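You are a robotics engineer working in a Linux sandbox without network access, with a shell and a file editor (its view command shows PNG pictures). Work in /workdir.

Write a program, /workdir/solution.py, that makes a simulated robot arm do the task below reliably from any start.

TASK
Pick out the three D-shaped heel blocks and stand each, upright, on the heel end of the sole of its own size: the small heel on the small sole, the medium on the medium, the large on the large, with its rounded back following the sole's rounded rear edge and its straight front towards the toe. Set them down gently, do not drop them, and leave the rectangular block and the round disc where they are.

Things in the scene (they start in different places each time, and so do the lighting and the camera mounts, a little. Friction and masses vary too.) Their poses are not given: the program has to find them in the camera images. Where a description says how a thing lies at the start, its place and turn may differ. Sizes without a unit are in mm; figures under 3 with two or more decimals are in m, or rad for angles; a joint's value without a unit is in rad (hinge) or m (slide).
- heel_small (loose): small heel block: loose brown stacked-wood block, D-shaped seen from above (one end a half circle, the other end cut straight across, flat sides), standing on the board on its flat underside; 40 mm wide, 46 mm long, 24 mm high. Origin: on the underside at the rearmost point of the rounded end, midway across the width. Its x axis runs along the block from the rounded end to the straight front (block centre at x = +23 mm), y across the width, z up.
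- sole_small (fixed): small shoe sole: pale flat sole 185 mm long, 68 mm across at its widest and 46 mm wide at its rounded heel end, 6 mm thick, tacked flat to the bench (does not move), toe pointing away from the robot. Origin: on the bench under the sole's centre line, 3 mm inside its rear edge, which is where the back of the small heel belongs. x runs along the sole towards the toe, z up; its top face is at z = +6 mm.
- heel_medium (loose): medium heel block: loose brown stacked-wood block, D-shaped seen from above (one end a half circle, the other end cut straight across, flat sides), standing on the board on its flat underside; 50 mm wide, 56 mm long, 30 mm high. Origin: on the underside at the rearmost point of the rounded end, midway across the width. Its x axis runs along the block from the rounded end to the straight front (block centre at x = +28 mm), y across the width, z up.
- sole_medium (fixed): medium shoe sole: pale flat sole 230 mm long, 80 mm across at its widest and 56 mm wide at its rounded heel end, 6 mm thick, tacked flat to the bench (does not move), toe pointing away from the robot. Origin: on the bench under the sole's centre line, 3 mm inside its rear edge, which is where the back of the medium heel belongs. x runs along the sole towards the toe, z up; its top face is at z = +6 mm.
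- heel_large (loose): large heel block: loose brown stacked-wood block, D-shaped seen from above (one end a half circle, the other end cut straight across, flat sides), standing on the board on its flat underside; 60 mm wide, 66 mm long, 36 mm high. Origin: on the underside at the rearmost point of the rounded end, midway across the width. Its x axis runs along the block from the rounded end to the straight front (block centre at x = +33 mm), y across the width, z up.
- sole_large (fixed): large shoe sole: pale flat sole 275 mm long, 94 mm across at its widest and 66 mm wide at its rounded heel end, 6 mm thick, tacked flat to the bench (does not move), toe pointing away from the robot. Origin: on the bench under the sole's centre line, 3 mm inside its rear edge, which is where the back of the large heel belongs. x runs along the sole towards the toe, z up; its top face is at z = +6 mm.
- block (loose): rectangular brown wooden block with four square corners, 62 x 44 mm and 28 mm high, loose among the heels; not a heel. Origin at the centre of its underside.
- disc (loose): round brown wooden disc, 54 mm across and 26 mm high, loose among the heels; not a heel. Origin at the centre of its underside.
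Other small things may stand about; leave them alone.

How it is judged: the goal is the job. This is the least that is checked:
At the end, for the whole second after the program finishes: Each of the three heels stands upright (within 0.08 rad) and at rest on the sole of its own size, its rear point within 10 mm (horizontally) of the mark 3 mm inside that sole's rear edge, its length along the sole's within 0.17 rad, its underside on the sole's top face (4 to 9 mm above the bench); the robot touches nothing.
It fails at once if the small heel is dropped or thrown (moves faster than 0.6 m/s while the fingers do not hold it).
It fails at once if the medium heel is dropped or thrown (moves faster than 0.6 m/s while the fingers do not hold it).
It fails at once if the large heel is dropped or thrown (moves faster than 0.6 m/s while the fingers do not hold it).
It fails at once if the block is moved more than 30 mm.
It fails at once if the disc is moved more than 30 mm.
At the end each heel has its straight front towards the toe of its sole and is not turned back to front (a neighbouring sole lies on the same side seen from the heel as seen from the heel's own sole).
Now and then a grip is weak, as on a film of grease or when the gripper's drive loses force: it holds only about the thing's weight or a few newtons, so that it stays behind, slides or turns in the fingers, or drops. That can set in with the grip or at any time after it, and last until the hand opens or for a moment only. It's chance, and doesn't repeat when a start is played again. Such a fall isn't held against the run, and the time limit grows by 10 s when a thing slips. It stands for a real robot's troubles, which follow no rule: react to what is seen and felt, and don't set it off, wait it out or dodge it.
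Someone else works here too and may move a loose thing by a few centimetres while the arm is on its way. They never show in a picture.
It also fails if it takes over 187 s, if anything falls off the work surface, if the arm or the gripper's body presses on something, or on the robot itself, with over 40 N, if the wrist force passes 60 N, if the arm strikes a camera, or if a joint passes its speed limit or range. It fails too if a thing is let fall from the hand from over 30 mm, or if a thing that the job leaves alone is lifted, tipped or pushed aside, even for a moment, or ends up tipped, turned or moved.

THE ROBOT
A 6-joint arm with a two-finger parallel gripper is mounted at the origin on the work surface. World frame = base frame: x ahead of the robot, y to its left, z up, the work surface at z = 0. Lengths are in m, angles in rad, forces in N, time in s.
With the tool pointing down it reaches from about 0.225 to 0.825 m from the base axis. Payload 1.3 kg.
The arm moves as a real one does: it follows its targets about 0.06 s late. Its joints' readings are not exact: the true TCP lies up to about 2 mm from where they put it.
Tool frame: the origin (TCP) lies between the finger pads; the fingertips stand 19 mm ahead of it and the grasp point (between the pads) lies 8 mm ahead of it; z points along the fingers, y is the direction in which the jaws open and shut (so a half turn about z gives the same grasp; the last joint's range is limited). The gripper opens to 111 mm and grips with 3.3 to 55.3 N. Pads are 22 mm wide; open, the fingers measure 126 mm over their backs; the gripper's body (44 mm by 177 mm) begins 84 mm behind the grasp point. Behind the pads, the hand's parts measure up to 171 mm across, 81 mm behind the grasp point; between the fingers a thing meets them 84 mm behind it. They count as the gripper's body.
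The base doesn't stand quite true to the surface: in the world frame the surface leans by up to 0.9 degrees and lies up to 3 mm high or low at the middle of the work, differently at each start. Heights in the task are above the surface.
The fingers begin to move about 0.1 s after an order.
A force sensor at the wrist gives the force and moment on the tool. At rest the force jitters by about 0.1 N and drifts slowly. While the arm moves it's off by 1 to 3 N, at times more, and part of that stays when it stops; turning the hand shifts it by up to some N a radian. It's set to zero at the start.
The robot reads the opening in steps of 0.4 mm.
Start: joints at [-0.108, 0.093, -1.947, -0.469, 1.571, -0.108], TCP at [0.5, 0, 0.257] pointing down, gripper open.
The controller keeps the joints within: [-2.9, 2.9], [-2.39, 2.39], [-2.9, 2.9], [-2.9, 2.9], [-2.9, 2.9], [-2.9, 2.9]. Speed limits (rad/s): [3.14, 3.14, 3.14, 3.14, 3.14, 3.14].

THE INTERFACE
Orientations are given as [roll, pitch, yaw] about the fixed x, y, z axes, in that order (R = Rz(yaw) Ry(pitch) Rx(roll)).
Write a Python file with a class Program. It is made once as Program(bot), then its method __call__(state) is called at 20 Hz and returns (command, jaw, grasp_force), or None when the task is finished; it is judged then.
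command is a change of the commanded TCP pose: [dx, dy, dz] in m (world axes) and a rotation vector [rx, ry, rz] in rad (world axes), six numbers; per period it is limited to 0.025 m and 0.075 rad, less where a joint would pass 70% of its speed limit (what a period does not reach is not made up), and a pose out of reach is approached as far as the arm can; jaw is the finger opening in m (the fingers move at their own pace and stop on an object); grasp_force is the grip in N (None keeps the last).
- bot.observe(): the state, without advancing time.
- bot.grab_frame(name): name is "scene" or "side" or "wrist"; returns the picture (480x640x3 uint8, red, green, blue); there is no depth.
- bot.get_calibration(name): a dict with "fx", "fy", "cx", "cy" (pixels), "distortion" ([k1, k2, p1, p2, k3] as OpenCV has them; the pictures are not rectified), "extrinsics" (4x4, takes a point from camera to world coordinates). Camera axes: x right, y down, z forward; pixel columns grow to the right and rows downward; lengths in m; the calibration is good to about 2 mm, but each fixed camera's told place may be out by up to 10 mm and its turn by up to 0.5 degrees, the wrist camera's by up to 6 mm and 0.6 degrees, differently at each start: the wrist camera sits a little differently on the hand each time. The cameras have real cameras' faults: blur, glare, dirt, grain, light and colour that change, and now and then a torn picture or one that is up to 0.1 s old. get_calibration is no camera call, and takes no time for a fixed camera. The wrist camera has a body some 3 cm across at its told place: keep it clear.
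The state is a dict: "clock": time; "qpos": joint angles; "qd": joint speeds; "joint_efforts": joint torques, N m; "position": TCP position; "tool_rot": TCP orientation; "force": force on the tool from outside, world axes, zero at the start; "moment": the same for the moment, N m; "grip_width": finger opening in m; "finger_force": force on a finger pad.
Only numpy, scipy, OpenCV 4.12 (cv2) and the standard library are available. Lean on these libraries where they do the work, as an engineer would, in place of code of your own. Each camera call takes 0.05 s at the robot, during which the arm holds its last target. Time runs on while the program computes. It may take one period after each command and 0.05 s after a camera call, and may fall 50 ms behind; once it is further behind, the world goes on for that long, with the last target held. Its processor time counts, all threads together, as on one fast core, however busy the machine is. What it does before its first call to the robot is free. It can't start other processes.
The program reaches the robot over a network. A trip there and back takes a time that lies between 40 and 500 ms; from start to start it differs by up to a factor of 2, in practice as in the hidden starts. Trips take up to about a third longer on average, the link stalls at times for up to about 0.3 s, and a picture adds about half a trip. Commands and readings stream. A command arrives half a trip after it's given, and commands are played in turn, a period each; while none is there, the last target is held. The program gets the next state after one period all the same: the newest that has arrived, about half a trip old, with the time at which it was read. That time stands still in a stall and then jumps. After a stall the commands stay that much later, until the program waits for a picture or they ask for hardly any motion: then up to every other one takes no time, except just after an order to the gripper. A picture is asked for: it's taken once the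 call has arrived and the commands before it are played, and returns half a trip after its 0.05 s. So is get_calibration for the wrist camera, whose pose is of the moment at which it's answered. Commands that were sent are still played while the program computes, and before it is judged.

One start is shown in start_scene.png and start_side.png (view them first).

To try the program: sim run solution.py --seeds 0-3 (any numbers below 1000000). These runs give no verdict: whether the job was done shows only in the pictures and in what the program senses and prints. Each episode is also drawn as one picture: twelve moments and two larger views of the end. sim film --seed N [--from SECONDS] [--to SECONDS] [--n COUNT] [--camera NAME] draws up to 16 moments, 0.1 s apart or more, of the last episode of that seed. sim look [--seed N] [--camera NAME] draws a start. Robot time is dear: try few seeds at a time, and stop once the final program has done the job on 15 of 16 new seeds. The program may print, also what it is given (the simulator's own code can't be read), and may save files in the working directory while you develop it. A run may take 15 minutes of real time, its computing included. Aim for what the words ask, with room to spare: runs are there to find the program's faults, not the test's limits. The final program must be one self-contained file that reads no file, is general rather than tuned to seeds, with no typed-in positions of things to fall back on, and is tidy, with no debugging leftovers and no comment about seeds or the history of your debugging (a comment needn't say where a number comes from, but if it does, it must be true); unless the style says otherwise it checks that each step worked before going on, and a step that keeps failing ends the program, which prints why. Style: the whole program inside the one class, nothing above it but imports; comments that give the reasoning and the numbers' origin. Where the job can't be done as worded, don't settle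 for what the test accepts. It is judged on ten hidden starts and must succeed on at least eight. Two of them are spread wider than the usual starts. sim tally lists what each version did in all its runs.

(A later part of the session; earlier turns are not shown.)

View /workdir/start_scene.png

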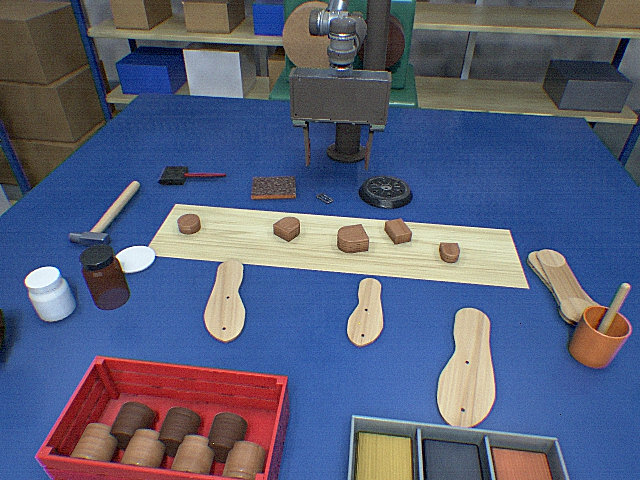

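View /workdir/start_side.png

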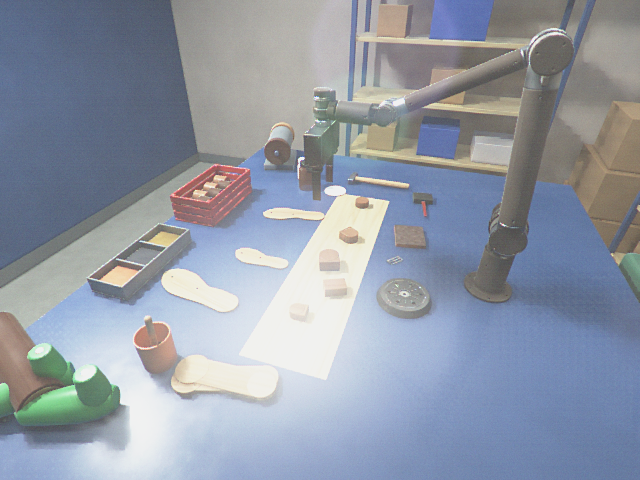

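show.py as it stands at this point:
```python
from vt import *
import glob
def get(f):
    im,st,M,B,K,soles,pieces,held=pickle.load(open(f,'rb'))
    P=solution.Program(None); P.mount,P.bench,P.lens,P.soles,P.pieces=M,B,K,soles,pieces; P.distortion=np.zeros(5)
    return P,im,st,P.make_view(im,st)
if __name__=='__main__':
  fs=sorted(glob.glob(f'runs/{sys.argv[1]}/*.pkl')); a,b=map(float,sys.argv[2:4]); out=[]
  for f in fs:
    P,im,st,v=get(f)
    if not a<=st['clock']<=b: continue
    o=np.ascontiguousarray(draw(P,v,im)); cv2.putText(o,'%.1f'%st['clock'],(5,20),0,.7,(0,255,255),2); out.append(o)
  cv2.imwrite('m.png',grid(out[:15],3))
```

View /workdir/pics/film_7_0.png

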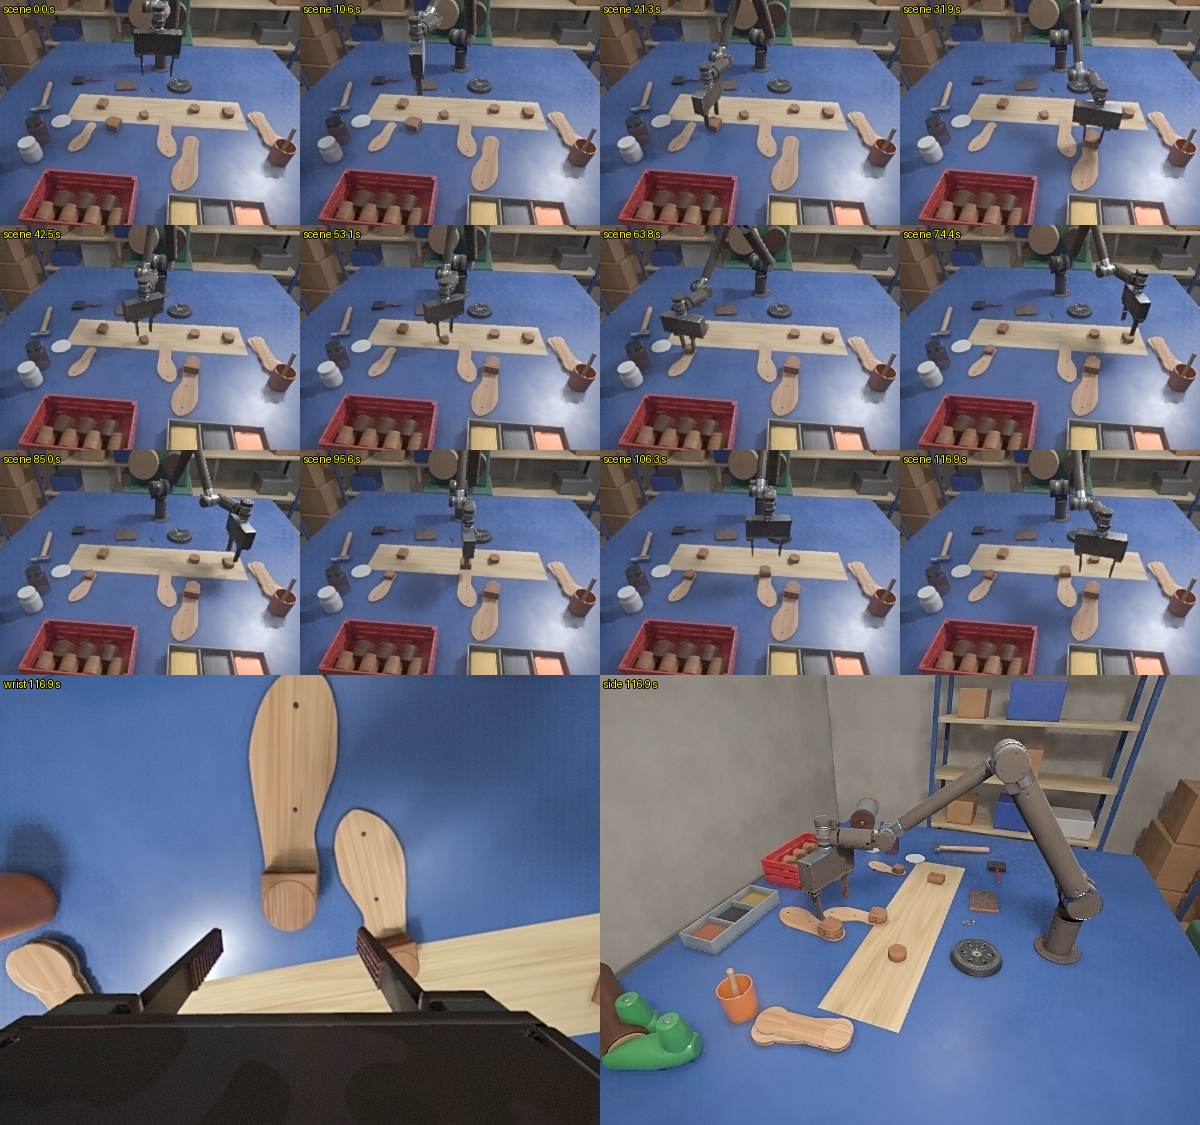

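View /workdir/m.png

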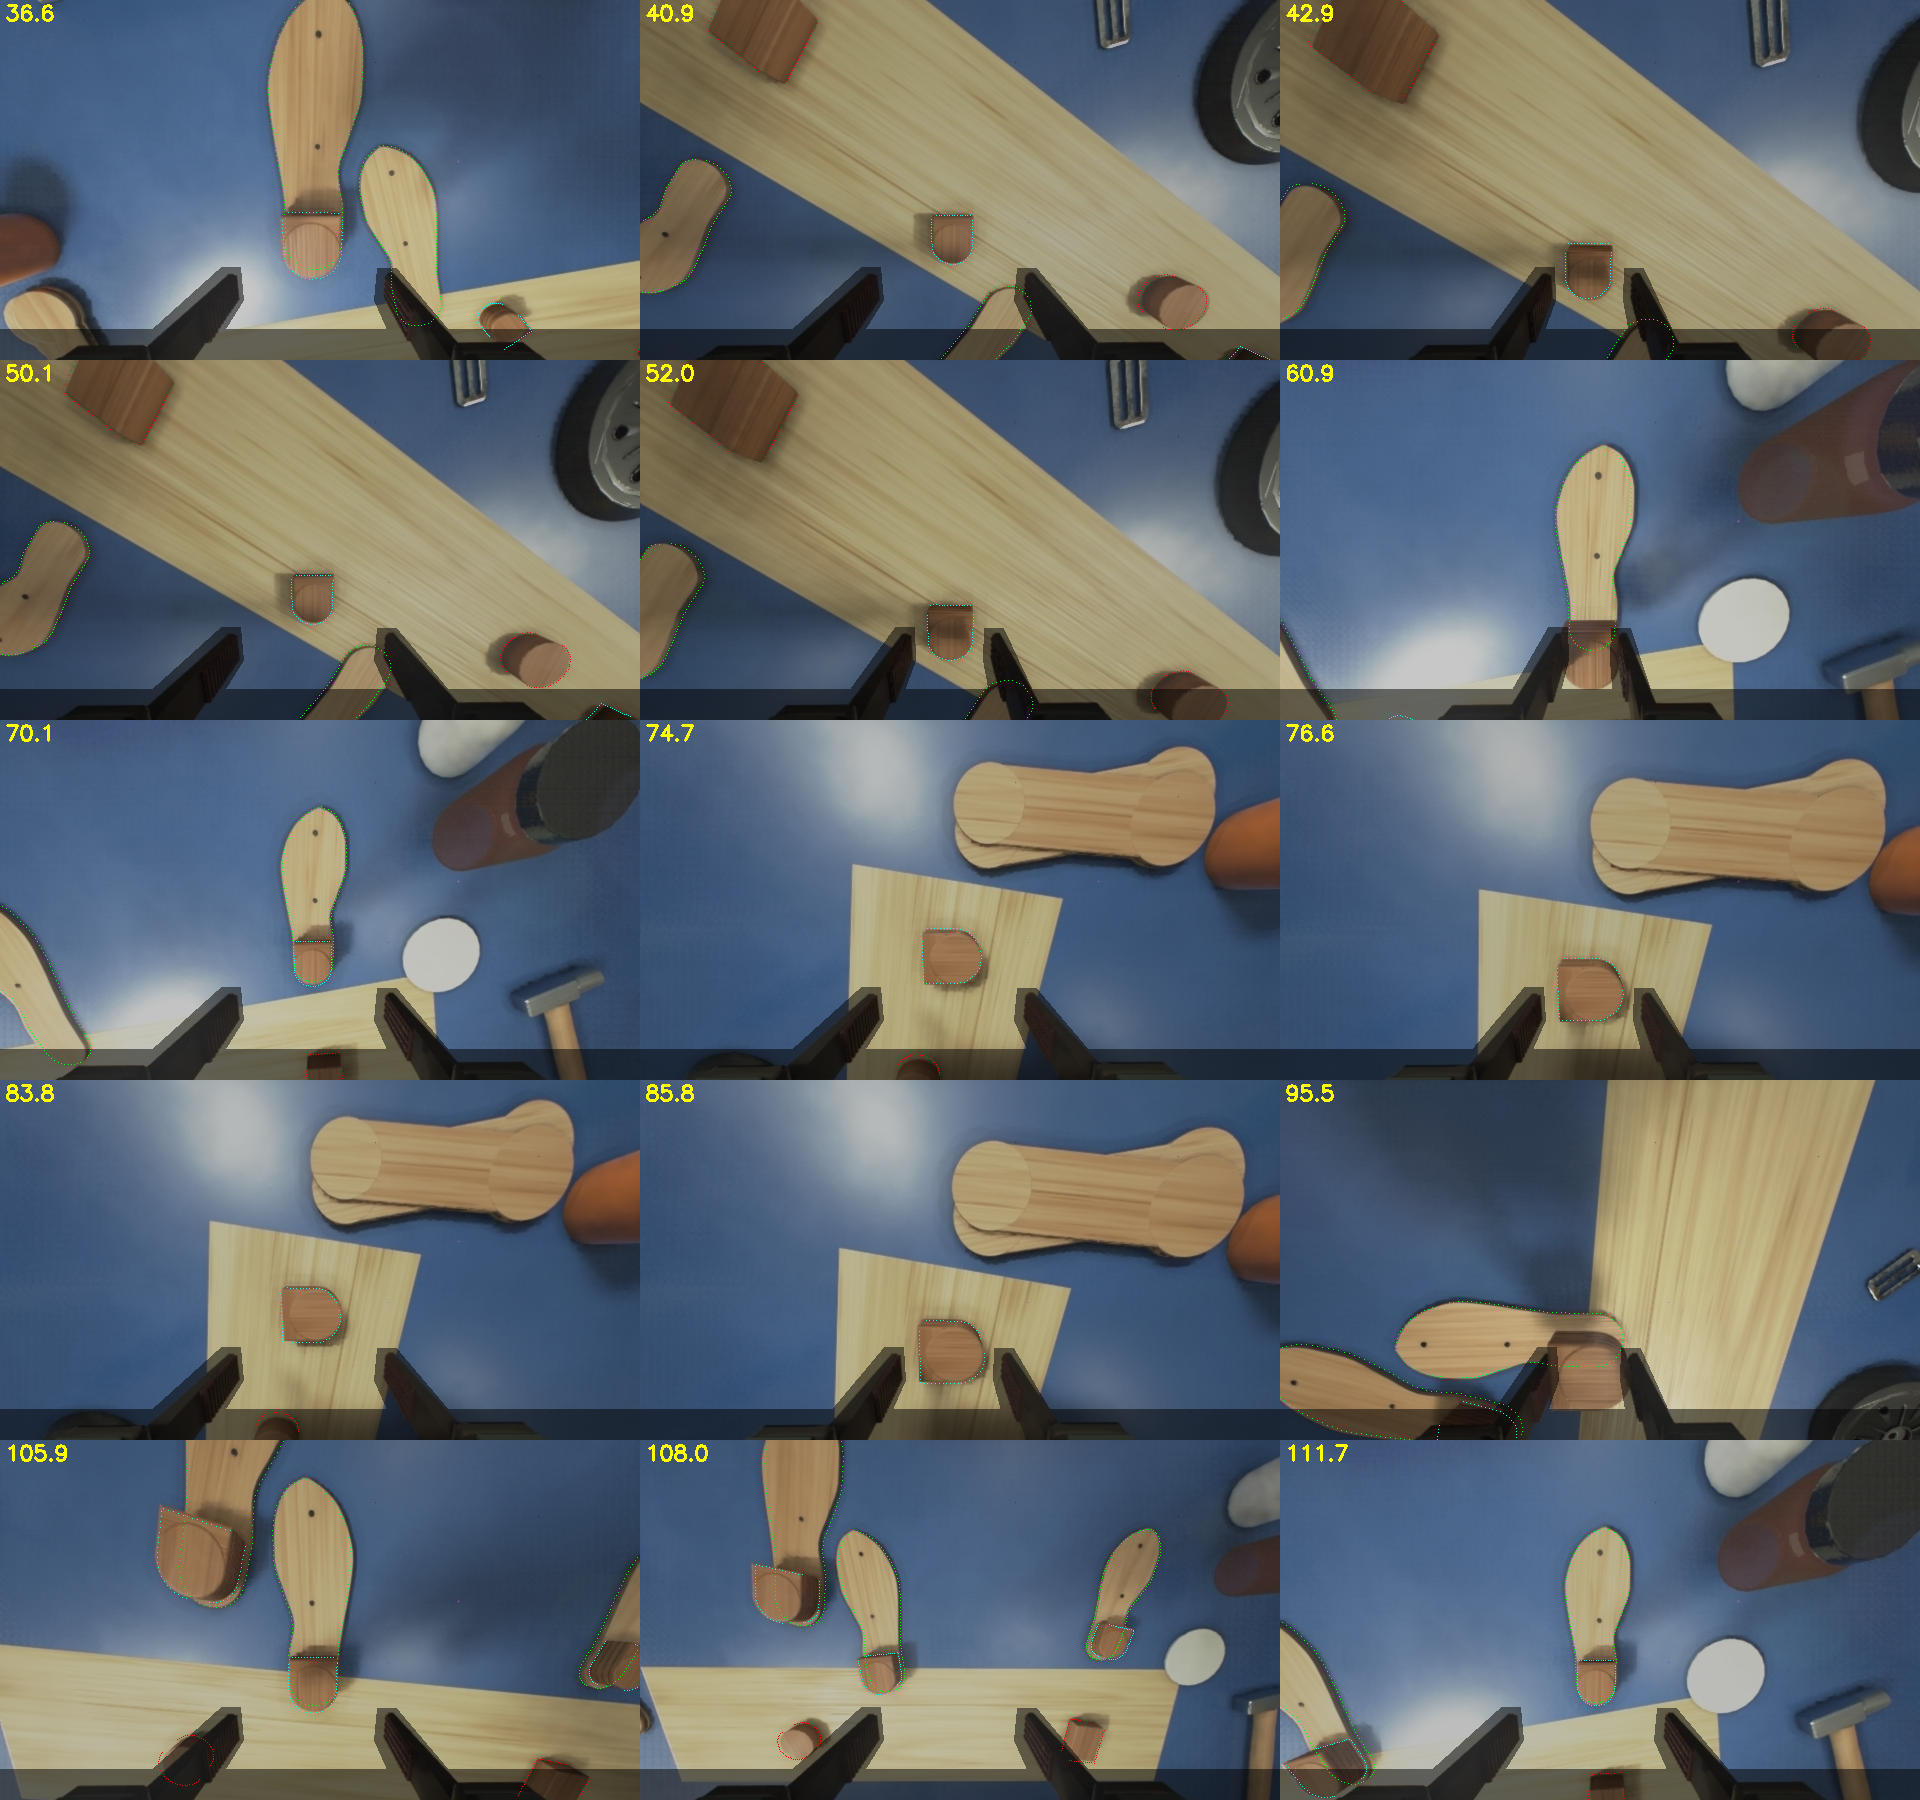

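```bash
cd /workdir; cat > t.py <<'E'
from show import *
out=[]
for f in sys.argv[1:]:
  P,im,st,v=get(f)
  for s in P.brown_spots(v):
    so=P.stands_out; P.stands_out=lambda *a:True
    F=P.identify(v,s); b=np.argmax([a.score for a in F]); n=list(P.shapes)[b]; P.stands_out=so
    if F[b].score<.5: continue
    e=P.trace(v,P.shapes[n],np.append(F[b].pose,-.0005)[None],F[b].base,3)
    print(np.round(s,3),np.array([a.score for a in F]).round(2),n,F[b].pose.round(4),F[b].base,np.nanmedian(e.inside).round(3),np.nanpercentile(e.outside,[50,85]).round(3))
  out+=[im[:340,:,::-1],cv2.cvtColor(np.clip(np.nan_to_num(v.brown,nan=.1)*800+30,0,255).astype(np.uint8),8)[:340]]
cv2.imwrite('m.png',cv2.resize(grid(out,2),None,fx=1.5,fy=1.5))
E
python3 t.py runs/0/0036.6.pkl runs/0/0108.0.pkl
```

View /workdir/m.png

```text
(0.67+0.158j) [0.5  0.47 0.81 0.55 0.28] large [ 0.6617  0.1679 -0.1936] 0.006 0.101 [-0.02   0.053]
(0.805+0.11j) [0.45 0.38 0.35 0.55 0.27] block [ 0.8108  0.1148 -0.2044] 0.006 0.037 [0.021 0.041]
(0.451-0.274j) [0.64 0.7  0.   0.98 0.49] block [ 0.4428 -0.2736  3.0386] 0.0 0.191 [0.01  0.027]
(0.61-0.289j) [0.59 0.67 0.38 0.51 0.64] medium [ 0.6062 -0.2828 -0.1698] 0.006 0.175 [-0.02   0.078]
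(0.451+0.182j) [0.67 0.   0.   0.59 0.98] disc [ 0.4372  0.1961 -0.026 ] 0.0 0.152 [-0.007  0.041]
(0.559+0.056j) [0.46 0.96 0.52 0.62 0.57] medium [0.5552 0.0513 0.1166] 0.006 0.176 [0.005 0.087]
(0.667+0.152j) [0.43 0.5  0.62 0.47 0.36] large [0.6631 0.1701 5.4168] 0.006 0.188 [-0.012  0.149]
(0.715-0.301j) [0.54 0.61 0.41 0.37 0.46] medium [ 0.7197 -0.2988  2.9438] 0.006 0.1 [-0.02   0.098]
(0.718+0.059j) [0.4  0.49 0.52 0.37 0.44] large [0.7058 0.0604 3.1209] 0.006 0.055 [-0.02   0.037]
```

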